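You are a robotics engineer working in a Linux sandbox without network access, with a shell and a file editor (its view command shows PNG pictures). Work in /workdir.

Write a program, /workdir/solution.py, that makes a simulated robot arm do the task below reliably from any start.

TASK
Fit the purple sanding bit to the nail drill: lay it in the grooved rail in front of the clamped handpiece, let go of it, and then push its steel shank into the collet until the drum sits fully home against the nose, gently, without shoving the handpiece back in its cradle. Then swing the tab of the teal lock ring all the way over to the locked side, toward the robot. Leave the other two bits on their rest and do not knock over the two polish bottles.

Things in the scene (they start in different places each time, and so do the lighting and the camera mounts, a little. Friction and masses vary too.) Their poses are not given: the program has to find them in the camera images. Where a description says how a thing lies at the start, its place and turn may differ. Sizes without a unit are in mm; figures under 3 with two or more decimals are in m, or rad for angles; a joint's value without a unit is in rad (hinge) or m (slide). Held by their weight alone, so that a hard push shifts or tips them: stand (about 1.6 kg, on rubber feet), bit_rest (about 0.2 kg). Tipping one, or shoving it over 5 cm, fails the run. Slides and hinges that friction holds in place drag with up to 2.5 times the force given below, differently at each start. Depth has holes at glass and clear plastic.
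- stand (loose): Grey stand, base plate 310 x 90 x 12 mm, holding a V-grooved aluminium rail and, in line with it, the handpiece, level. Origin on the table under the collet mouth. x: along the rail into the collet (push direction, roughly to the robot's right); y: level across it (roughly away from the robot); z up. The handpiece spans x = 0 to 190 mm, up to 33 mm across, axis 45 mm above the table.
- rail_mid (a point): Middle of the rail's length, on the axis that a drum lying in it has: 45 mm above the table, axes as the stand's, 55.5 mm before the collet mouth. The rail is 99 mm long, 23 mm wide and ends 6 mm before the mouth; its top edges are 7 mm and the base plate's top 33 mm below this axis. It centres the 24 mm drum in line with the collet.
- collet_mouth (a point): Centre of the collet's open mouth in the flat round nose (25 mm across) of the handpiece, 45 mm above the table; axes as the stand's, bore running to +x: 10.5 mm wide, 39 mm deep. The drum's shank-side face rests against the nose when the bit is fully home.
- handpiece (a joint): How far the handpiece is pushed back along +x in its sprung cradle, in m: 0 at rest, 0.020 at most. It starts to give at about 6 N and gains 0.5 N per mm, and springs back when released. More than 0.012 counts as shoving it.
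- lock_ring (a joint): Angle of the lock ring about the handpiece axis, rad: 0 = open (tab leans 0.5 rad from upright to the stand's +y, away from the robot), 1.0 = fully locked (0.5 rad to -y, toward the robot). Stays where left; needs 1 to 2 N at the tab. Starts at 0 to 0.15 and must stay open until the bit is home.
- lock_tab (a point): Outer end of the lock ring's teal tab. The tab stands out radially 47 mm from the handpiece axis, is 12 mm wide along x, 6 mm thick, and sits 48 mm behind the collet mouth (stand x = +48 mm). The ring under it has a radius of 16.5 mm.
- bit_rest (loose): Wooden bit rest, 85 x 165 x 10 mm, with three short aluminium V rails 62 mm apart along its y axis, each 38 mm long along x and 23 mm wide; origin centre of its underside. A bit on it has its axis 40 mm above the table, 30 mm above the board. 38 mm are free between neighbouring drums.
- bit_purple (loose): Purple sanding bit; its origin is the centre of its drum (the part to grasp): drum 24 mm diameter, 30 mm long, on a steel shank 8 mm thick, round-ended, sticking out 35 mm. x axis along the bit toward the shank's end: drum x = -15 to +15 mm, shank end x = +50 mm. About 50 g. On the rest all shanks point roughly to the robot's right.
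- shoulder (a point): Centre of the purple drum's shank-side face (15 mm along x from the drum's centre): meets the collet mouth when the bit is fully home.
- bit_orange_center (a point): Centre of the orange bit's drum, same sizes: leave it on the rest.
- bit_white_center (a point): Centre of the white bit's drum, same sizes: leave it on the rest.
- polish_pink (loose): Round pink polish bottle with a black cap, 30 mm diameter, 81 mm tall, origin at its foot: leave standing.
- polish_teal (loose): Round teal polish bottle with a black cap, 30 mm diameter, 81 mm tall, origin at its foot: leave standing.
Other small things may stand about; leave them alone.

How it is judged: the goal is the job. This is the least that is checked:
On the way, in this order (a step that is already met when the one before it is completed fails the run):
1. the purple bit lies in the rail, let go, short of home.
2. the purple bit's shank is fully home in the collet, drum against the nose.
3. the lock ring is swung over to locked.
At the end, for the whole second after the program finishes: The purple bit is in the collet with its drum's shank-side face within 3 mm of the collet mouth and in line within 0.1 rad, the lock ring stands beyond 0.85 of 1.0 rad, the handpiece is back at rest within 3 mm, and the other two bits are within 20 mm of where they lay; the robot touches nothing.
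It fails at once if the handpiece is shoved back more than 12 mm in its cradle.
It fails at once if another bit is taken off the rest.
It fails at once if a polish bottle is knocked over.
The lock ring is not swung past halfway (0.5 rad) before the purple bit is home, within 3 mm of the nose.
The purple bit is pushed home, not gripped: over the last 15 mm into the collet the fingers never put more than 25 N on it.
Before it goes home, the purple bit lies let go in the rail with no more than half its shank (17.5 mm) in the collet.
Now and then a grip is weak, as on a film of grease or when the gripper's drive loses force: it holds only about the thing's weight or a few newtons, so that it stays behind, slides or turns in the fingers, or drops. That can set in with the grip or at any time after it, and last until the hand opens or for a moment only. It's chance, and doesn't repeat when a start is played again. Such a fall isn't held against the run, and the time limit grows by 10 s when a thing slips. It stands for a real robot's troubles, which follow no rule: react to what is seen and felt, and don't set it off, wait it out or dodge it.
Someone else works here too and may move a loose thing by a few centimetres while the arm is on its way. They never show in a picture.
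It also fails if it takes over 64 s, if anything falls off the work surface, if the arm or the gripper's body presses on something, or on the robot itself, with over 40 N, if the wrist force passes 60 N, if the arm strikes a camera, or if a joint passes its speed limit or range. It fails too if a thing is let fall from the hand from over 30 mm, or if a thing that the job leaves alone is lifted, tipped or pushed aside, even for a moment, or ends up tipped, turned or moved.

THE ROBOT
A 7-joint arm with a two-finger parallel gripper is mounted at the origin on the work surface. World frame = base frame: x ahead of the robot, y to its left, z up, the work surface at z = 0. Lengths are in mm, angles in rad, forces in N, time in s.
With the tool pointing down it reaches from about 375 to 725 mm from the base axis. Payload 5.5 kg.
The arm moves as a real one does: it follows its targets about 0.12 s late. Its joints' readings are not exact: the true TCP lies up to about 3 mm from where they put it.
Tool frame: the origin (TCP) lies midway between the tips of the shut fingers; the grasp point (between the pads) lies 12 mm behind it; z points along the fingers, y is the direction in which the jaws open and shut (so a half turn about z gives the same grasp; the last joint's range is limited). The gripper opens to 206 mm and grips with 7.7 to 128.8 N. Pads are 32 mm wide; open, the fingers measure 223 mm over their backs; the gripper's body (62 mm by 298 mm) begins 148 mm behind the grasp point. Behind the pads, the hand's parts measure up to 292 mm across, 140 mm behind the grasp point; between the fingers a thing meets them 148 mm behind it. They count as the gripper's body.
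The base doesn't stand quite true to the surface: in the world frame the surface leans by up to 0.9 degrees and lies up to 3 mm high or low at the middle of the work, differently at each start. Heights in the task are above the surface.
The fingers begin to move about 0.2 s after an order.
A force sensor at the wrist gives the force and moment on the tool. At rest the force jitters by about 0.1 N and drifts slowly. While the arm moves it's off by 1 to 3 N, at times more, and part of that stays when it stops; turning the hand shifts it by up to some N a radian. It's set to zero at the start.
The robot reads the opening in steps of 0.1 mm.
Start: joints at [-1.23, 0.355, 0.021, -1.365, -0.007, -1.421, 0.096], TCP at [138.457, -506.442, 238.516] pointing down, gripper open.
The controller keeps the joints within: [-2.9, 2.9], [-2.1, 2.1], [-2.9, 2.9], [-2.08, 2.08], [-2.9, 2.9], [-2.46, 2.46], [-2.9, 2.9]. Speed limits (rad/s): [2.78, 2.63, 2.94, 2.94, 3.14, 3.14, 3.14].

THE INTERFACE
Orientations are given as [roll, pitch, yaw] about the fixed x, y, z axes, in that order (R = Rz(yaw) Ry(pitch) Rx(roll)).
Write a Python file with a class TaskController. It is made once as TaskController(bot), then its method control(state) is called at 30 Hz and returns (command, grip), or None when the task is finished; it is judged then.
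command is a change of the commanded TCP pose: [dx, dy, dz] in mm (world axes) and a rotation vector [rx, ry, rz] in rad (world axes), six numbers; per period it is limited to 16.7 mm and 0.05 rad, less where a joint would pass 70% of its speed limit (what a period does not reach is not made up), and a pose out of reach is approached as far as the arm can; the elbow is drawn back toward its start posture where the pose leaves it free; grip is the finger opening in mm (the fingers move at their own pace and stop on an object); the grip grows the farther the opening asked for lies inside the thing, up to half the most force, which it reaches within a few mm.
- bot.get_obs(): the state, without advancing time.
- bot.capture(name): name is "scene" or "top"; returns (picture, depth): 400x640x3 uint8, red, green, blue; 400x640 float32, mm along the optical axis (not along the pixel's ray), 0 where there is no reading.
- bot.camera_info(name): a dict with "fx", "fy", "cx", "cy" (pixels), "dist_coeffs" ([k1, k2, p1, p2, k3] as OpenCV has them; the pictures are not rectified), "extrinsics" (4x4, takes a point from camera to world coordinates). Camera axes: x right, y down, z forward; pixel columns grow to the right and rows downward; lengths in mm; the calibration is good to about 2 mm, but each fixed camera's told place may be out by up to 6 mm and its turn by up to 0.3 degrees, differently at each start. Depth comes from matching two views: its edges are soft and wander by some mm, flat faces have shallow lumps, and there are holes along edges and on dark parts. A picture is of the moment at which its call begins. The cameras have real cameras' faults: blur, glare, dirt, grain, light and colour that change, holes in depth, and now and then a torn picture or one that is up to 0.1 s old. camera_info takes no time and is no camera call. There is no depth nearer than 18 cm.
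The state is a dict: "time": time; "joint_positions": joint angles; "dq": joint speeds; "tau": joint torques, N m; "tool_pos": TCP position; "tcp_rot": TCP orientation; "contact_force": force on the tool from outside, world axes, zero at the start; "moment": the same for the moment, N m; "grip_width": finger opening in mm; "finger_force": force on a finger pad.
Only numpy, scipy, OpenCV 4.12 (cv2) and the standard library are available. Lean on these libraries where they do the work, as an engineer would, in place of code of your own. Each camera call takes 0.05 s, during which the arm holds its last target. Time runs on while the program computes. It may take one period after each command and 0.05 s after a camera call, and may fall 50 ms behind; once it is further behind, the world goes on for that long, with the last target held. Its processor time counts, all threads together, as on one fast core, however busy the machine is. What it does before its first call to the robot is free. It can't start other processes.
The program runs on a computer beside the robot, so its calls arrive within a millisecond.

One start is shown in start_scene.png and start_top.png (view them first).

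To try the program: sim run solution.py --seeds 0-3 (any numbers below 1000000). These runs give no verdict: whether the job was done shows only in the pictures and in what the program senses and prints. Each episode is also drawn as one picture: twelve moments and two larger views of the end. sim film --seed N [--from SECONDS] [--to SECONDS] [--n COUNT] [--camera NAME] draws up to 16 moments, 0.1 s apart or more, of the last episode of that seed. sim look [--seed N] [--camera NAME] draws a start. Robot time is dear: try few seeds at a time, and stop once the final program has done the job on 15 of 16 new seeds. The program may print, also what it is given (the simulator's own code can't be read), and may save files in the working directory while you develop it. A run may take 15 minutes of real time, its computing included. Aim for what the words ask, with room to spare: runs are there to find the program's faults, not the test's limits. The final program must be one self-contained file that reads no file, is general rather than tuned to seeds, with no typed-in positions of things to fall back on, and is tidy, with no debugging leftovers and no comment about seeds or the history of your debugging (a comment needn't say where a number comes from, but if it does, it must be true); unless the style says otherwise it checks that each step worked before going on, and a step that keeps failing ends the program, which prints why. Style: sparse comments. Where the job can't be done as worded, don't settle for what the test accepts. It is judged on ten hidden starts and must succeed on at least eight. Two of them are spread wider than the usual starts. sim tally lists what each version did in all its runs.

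View /workdir/start_scene.png

View /workdir/start_top.png

```bash
cd /workdir; ls -la; sim --help; sim run --help; sim look --help; sim film --help; nproc; python3 -c "import numpy,scipy,cv2;print(numpy.__version__,scipy.__version__,cv2.__version__)"; python3 -c "import matplotlib"
```

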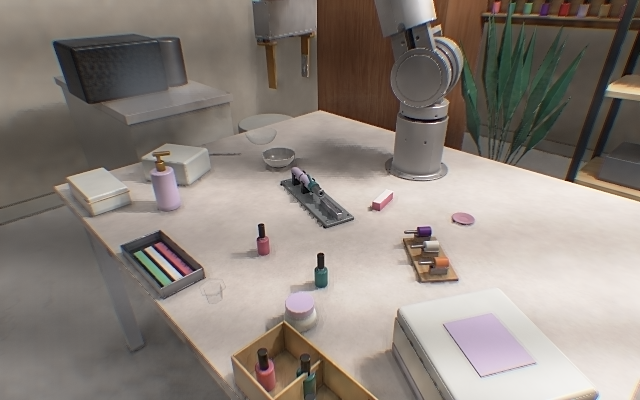

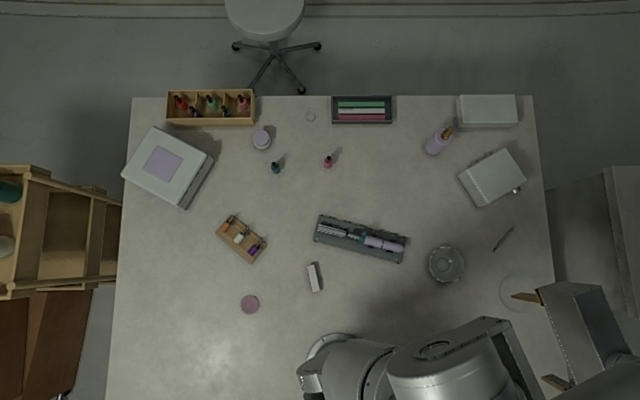

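```text
total 604
drwxr-xr-x  3 agent agent   4096 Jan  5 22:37 .
drwxr-xr-x 23 root  root    4096 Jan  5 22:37 ..
drwxr-xr-x  2 agent agent   4096 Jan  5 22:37 pics
-rw-r--r--  1 agent agent 309862 Jan  1  1970 start_scene.png
-rw-r--r--  1 agent agent 292210 Jan  1  1970 start_top.png
usage: sim [-h] {run,look,film,tally} ...

positional arguments:
  {run,look,film,tally}

options:
  -h, --help            show this help message and exit
usage: sim run [-h] [--seeds SEEDS] [--film] program

positional arguments:
  program

options:
  -h, --help     show this help message and exit
  --seeds SEEDS
  --film
usage: sim look [-h] [--seed SEED] [--camera CAMERA]

options:
  -h, --help       show this help message and exit
  --seed SEED
  --camera CAMERA
usage: sim film [-h] [--seed SEED] [--from START] [--to STOP] [--n N]
                [--camera CAMERA]

options:
  -h, --help       show this help message and exit
  --seed SEED
  --from START
  --to STOP
  --n N
  --camera CAMERA
4
2.3.5 1.16.1 4.12.0
Traceback (most recent call last):
  File "<string>", line 1, in <module>
    import matplotlib
ModuleNotFoundError: No module named 'matplotlib'
```

```bash
cd /workdir; mkdir -p data; cat > grab.py <<'E'
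import numpy as np, pickle, os, glob
class TaskController:
    def __init__(s, bot):
        s.bot=bot
    def control(s, st):
        d={'st':st}
        for n in ('scene','top'):
            d[n]={'info':s.bot.camera_info(n),'fr':[]}
        for i in range(10):
            for n in ('scene','top'):
                d[n]['fr'].append(s.bot.capture(n))
        k=len(glob.glob('/workdir/data/g*.pkl'))
        pickle.dump(d,open('/workdir/data/g%02d_%d.pkl'%(k,os.getpid()),'wb'))
        print(k,os.getpid(),st); print(d['scene']['info'],d['top']['info'])
        return None
E
time sim run grab.py --seeds 0-1; ls data pics
```

```text
seed 0: ran (2.3 s)
  peaks (forces smoothed over 0.04 s; joint_speed as a share of its limit): {'wrist_N': 0.04, 'joint_speed': 0.0}
  printed:
    0 883 {'time': 0.0, 'joint_positions': array([-1.22950064,  0.35516973,  0.02126416, -1.36593242, -0.00733296,
           -1.42151244,  0.09550702]), 'dq': array([-1.74623129e-03, -7.62599610e-04, -1.32562555e-03,  5.70570036e-05,
            7.99825424e-04,  2.33393421e-03,  2.91960178e-04]), 'tau': array([-3.43479305e-01, -6.32785710e+01, -3.54951559e+00,  2.89271908e+01,
           -2.13560660e+00,  8.08231672e-02,  5.51229078e-02]), 'tool_pos': array([ 138.37533065, -506.03835589,  238.10274933]), 'tcp_rot': array([-3.14153959e+00,  9.53501913e-04, -1.30397269e+00]), 'contact_force': array([0., 0., 0.]), 'moment': array([-0.00301075, -0.00194746, -0.00452864]), 'finger_force': 0.0, 'grip_width': 205.653}
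    {'fx': 399.5, 'fy': 399.5, 'cx': 321.1, 'cy': 208.5, 'dist_coeffs': array([0.0338, 0.    , 0.    , 0.    , 0.    ]), 'extrinsics': array([[-7.30694604e-01,  3.69742240e-01, -5.73912949e-01,
             1.11001185e+03],
           [ 6.82548363e-01,  4.13618800e-01, -6.02533999e-01,
             6.83771593e+02],
           [ 1.45989151e-02, -8.31991685e-01, -5.54595986e-01,
             6.35658211e+02],
           [ 0.00000000e+00,  0.00000000e+00,  0.00000000e+00,
             1.00000000e+00]])} {'fx': 354.7666666666667, 'fy': 354.7666666666667, 'cx': 319.5, 'cy': 199.5, 'dist_coeffs': array([-0.05,  0.06,  0.  ,  0.  ,  0.  ]), 'extrinsics': array([[-7.29147677e-03, -9.81821411e-01,  1.89666947e-01,
             3.27047457e+02],
           [-9.99951631e-01,  8.41098833e-03,  5.09822275e-03,
             5.23309879e+01],
           [-6.60083073e-03, -1.89620599e-01, -9.81835250e-01,
             1.20429008e+03],
           [ 0.00000000e+00,  0.00000000e+00,  0.00000000e+00,
             1.00000000e+00]])}
seed 1: ran (2.3 s)
  peaks (forces smoothed over 0.04 s; joint_speed as a share of its limit): {'wrist_N': 0.05, 'joint_speed': 0.0}
  printed:
    1 882 {'time': 0.0, 'joint_positions': array([-1.22950693,  0.35517509,  0.02125141, -1.36593544, -0.00733468,
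           -1.42149948,  0.09549811]), 'dq': array([-0.00152116, -0.0001009 ,  0.00194885,  0.00150435,  0.00094929,
            0.00120779,  0.0009654 ]), 'tau': array([ 6.76635488e-01, -7.29285455e+01, -3.11159275e+00,  2.89447505e+01,
           -1.97921328e+00,  7.39548668e-02,  5.41081040e-02]), 'tool_pos': array([ 138.36600064, -506.04392625,  238.09957565]), 'tcp_rot': array([-3.14154514e+00,  9.48446149e-04, -1.30398176e+00]), 'contact_force': array([0., 0., 0.]), 'moment': array([ 0.00446891, -0.01022465,  0.00302507]), 'finger_force': 0.0, 'grip_width': 205.653}
    {'fx': 399.5, 'fy': 399.5, 'cx': 321.1, 'cy': 208.5, 'dist_coeffs': array([0.0338, 0.    , 0.    , 0.    , 0.    ]), 'extrinsics': array([[-7.11695000e-01,  3.62271478e-01, -6.01871750e-01,
             1.11990236e+03],
           [ 7.02323648e-01,  3.85498555e-01, -5.98441607e-01,
             6.68124135e+02],
           [ 1.52223639e-02, -8.48616663e-01, -5.28789220e-01,
             5.81785214e+02],
           [ 0.00000000e+00,  0.00000000e+00,  0.00000000e+00,
             1.00000000e+00]])} {'fx': 354.7666666666667, 'fy': 354.7666666666667, 'cx': 319.5, 'cy': 199.5, 'dist_coeffs': array([-0.05,  0.06,  0.  ,  0.  ,  0.  ]), 'extrinsics': array([[-4.20572558e-02, -9.81685357e-01,  1.85809167e-01,
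             3.24438930e+02],
           [-9.99084484e-01,  4.27805953e-02, -1.16613019e-04,
             7.39648974e+01],
           [-7.83454947e-03, -1.85643960e-01, -9.82585844e-01,
             1.22532387e+03],
           [ 0.00000000e+00,  0.00000000e+00,  0.00000000e+00,
             1.00000000e+00]])}
2 run
data:
g00_883.pkl
g01_882.pkl

pics:

real	0m15.626s
user	0m0.044s
sys	0m0.015s
```

```bash
cd /workdir; mv data/g00* data/s0.pkl; mv data/g01* data/s1.pkl; sed -i 's/; print(d\[.*$//; s/print(k,os.getpid(),st)/pass/' grab.py
for s in 2 3 4 5 6 7 8 9; do sim run grab.py --seeds $s >/dev/null; mv data/g00* data/s$s.pkl; done; ls data pics
cat > v.py <<'E'
import pickle,numpy as np,cv2
for n in ('top','scene'):
    ims=[]
    for s in range(9):
        d=pickle.load(open(f'data/s{s}.pkl','rb'))
        ims.append(d[n]['fr'][0][0][...,::-1])
    cv2.imwrite(f'pics/all_{n}.png',np.vstack([np.hstack(ims[i:i+3]) for i in (0,3,6)]))
E
python3 v.py
```

View /workdir/pics/all_top.png

View /workdir/pics/all_scene.png

```text
data:
s0.pkl
s1.pkl
s2.pkl
s3.pkl
s4.pkl
s5.pkl
s6.pkl
s7.pkl
s8.pkl
s9.pkl

pics:
```

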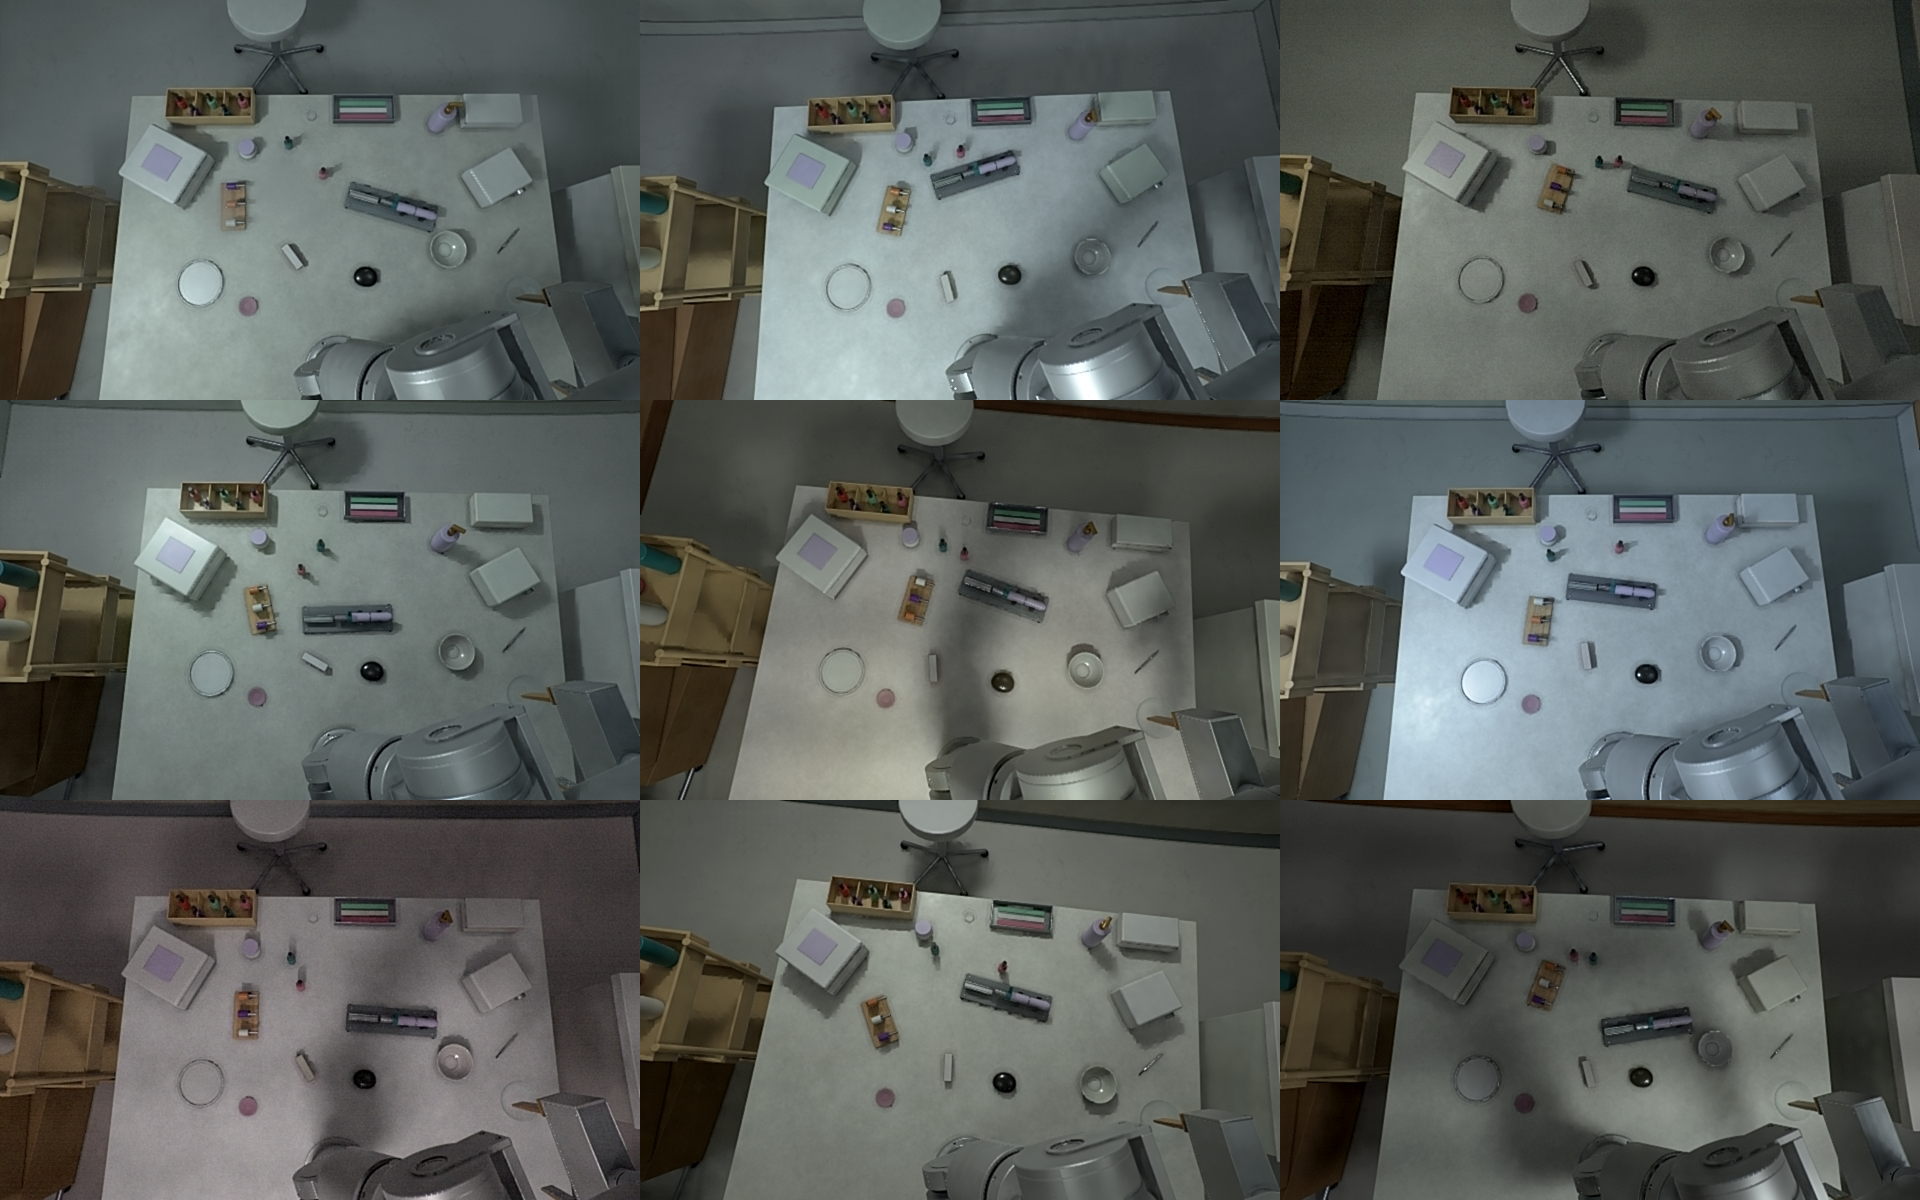

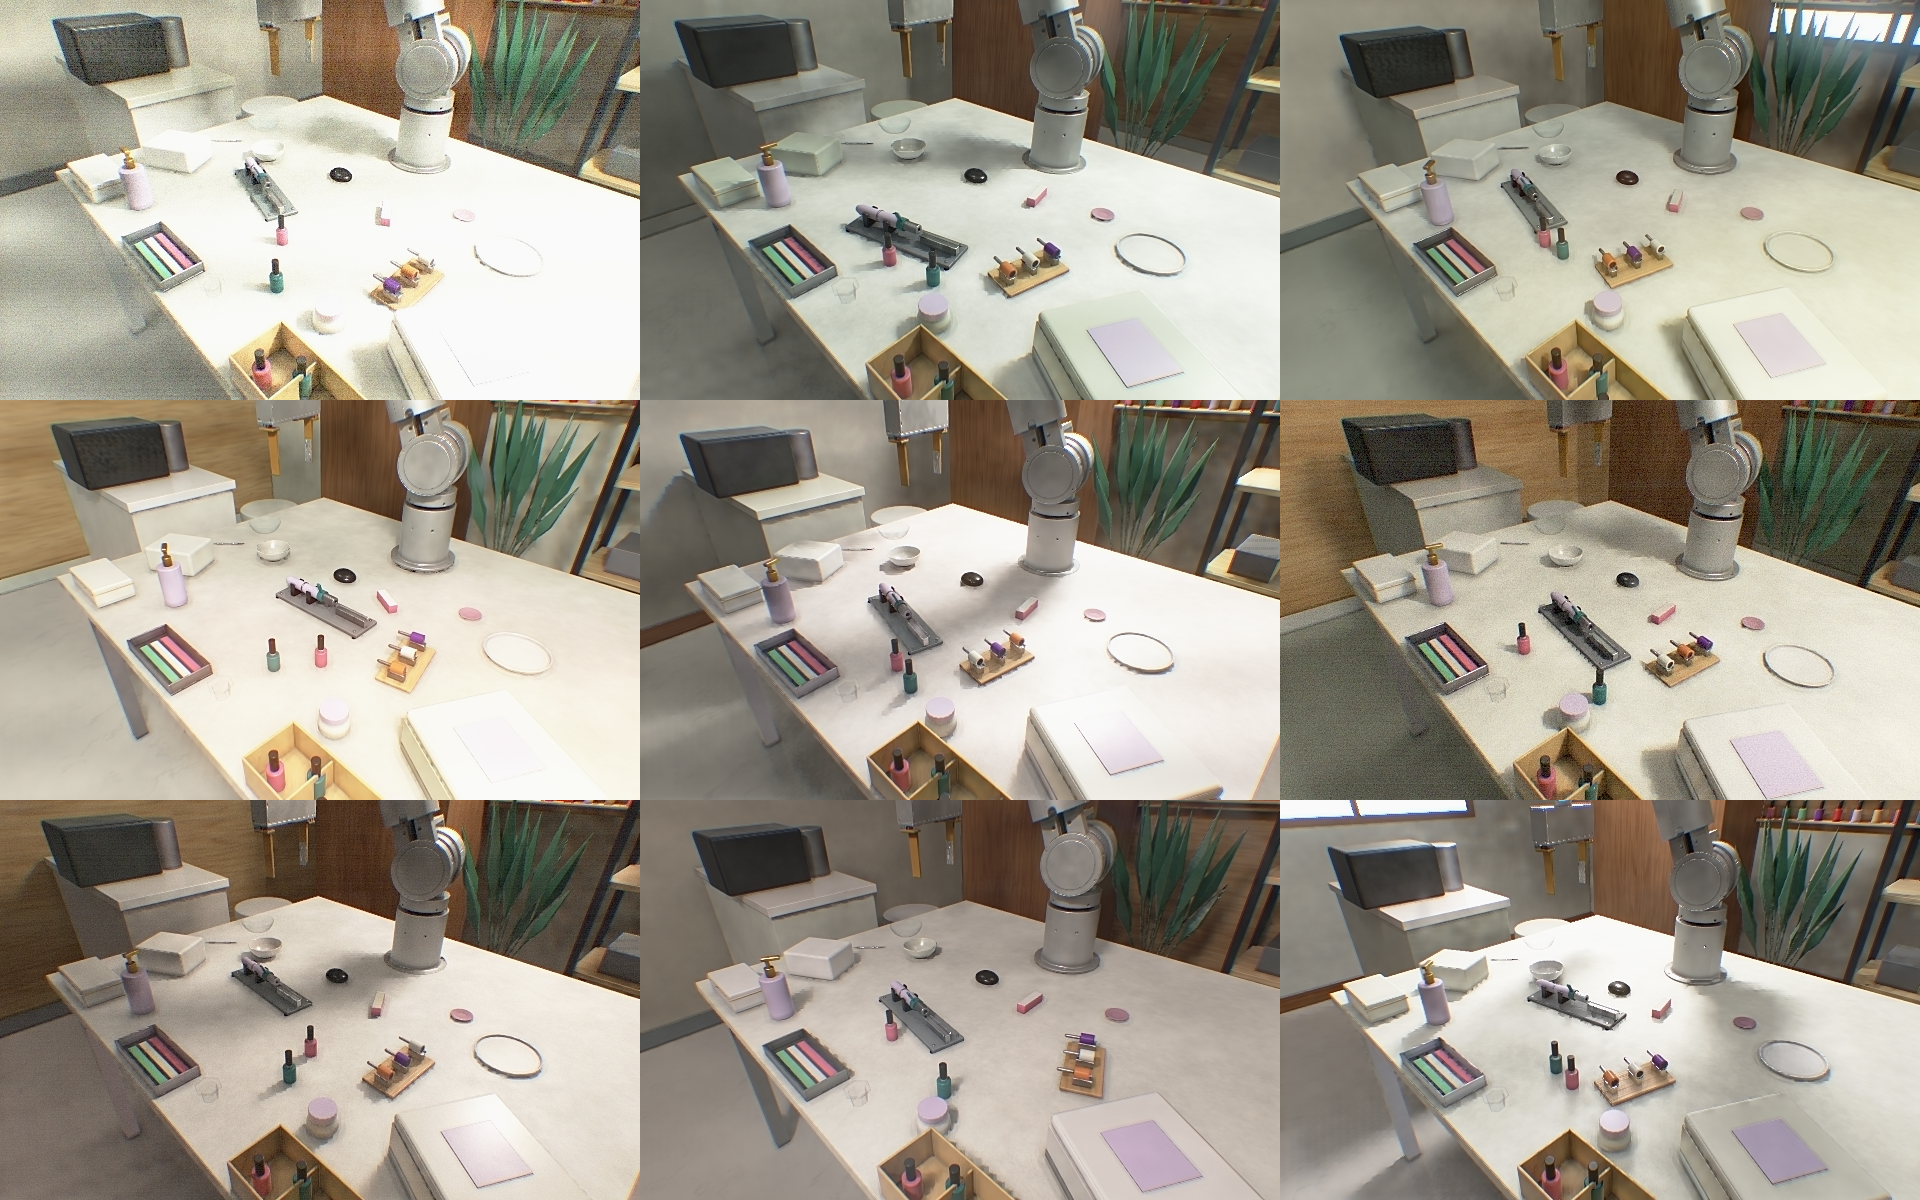

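```bash
cd /workdir; cat > lib.py <<'E'
import pickle,numpy as np,cv2,warnings
warnings.simplefilter('ignore')
def load(s): return pickle.load(open(f'/workdir/data/s{s}.pkl','rb'))
def KD(i): return np.array([[i['fx'],0,i['cx']],[0,i['fy'],i['cy']],[0,0,1.]]),np.array(i['dist_coeffs'])
def cloud(i,dep):
    K,D=KD(i); u,v=np.meshgrid(np.arange(640.),np.arange(400.))
    r=cv2.undistortPoints(np.stack([u,v],-1).reshape(-1,1,2),K,D).reshape(400,640,2)
    r=np.dstack([r,np.ones((400,640))])*dep[...,None]
    T=i['extrinsics']; return r@T[:3,:3].T+T[:3,3]
def proj(i,P):
    K,D=KD(i);T=i['extrinsics'];c=(P.reshape(-1,3)-T[:3,3])@T[:3,:3]
    return cv2.projectPoints(c,np.zeros(3),np.zeros(3),K,D)[0].reshape(P.shape[:-1]+(2,))
def fuse(c,n=10):
    im=np.median([f[0] for f in c['fr'][:n]],0).astype(np.uint8)
    d=np.array([f[1] for f in c['fr'][:n]]);d[d==0]=np.nan
    return im,np.nanmedian(d,0)
def plane(P):
    m=(P[...,0]>250)&(P[...,0]<780)&(abs(P[...,1])<450)&(abs(P[...,2])<25)
    Q=P[m];A=np.c_[Q[:,0]-530,Q[:,1],np.ones(len(Q))];w=np.ones(len(Q),bool)
    for t in (10,6,4,3,3):
        c=np.linalg.lstsq(A[w],Q[w,2],rcond=None)[0];r=Q[:,2]-A@c;w=abs(r)<t
    return c,np.std(r[abs(r)<6])
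E
cat > v.py <<'E'
from lib import *
for s in range(10):
    d=load(s)
    print(s,[ (np.round(c,4),round(sd,2)) for n in ('top','scene') for k in (1,10) for c,sd in [plane(cloud(d[n]['info'],fuse(d[n],k)[1]))]])
for n,(x0,x1,y0,y1) in (('top',(200,440,140,250)),('scene',(200,460,170,305))):
  rows=[]
  for s in (1,3):
    d=load(s)
    for k in (1,10):
        im,dep=fuse(d[n],k);P=cloud(d[n]['info'],dep)
        h=cv2.applyColorMap(np.clip((np.nan_to_num(P[...,2])+10)*2.5,0,255).astype(np.uint8),cv2.COLORMAP_TURBO);h[np.isnan(dep)]=0
        rows.append(cv2.resize(np.hstack([im[y0:y1,x0:x1,::-1],h[y0:y1,x0:x1]]),None,fx=3.8,fy=3.8,interpolation=cv2.INTER_CUBIC))
  cv2.imwrite(f'pics/z_{n}.png',np.vstack(rows))
E
python3 v.py; sim look --seed 1 --camera foo
```

View /workdir/pics/z_top.png

View /workdir/pics/z_scene.png

```text
0 [(array([-1.1000e-03,  1.0100e-02,  2.1665e+00]), np.float64(2.91)), (array([-5.0000e-04,  1.0100e-02,  1.9733e+00]), np.float64(2.14)), (array([-6.5000e-03,  1.2000e-02,  8.1124e+00]), np.float64(2.4)), (array([-6.0000e-03,  1.2400e-02,  7.8808e+00]), np.float64(1.89))]
1 [(array([-0.0137,  0.0049, -3.0282]), np.float64(2.97)), (array([-0.0142,  0.0035, -3.3518]), np.float64(2.1)), (array([-1.3300e-02,  3.6000e-03, -7.0977e+00]), np.float64(2.26)), (array([-1.3100e-02,  3.3000e-03, -6.8525e+00]), np.float64(1.8))]
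2 [(array([ 0.0054,  0.0101, -0.8647]), np.float64(2.95)), (array([ 0.0052,  0.0108, -1.1911]), np.float64(2.13)), (array([ 1.1000e-03,  1.5700e-02, -9.5452e+00]), np.float64(2.33)), (array([ 2.1000e-03,  1.5600e-02, -9.5519e+00]), np.float64(1.96))]
3 [(array([1.5100e-02, 5.0000e-04, 4.9037e+00]), np.float64(2.91)), (array([1.5300e-02, 5.0000e-04, 4.6377e+00]), np.float64(2.07)), (array([ 1.4200e-02,  2.4000e-03, -4.0454e+00]), np.float64(2.36)), (array([ 1.4800e-02,  3.0000e-03, -4.2999e+00]), np.float64(1.94))]
4 [(array([-1.1700e-02, -2.4000e-03, -4.3573e+00]), np.float64(2.93)), (array([-1.160e-02, -2.600e-03, -4.675e+00]), np.float64(2.15)), (array([-1.2100e-02, -1.7000e-03,  7.2946e+00]), np.float64(2.41)), (array([-1.1400e-02, -2.5000e-03,  7.3147e+00]), np.float64(2.02))]
5 [(array([-1.4000e-03,  1.3200e-02, -6.8434e+00]), np.float64(2.95)), (array([-1.1000e-03,  1.3000e-02, -7.1078e+00]), np.float64(2.25)), (array([-0.0032,  0.0105, -0.4265]), np.float64(2.33)), (array([-0.0028,  0.0111, -0.5861]), np.float64(1.92))]
6 [(array([-1.2100e-02, -1.7000e-03,  9.8989e+00]), np.float64(2.91)), (array([-9.8000e-03, -1.4000e-03,  9.7217e+00]), np.float64(2.04)), (array([-0.0097,  0.0019, -0.4278]), np.float64(2.35)), (array([-0.0109,  0.0021, -0.3471]), np.float64(1.94))]
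7 [(array([0.0102, 0.0115, 8.8609]), np.float64(2.89)), (array([0.0104, 0.0115, 8.695 ]), np.float64(2.06)), (array([0.0024, 0.0137, 1.5578]), np.float64(2.29)), (array([0.0036, 0.0138, 1.4039]), np.float64(1.84))]
8 [(array([-5.2000e-03, -1.0000e-03,  2.5798e+00]), np.float64(2.9)), (array([-5.5000e-03, -9.0000e-04,  2.4423e+00]), np.float64(2.09)), (array([-0.0049, -0.0051,  1.4838]), np.float64(2.43)), (array([-0.0036, -0.005 ,  1.1551]), np.float64(2.01))]
9 [(array([-0.0088, -0.0066, -6.5254]), np.float64(2.95)), (array([-9.000e-03, -6.500e-03, -6.961e+00]), np.float64(2.21)), (array([-9.2000e-03, -1.6000e-03, -3.6983e+00]), np.float64(2.31)), (array([-8.2000e-03, -1.9000e-03, -3.7678e+00]), np.float64(1.89))]
refused: cameras: scene, top
```

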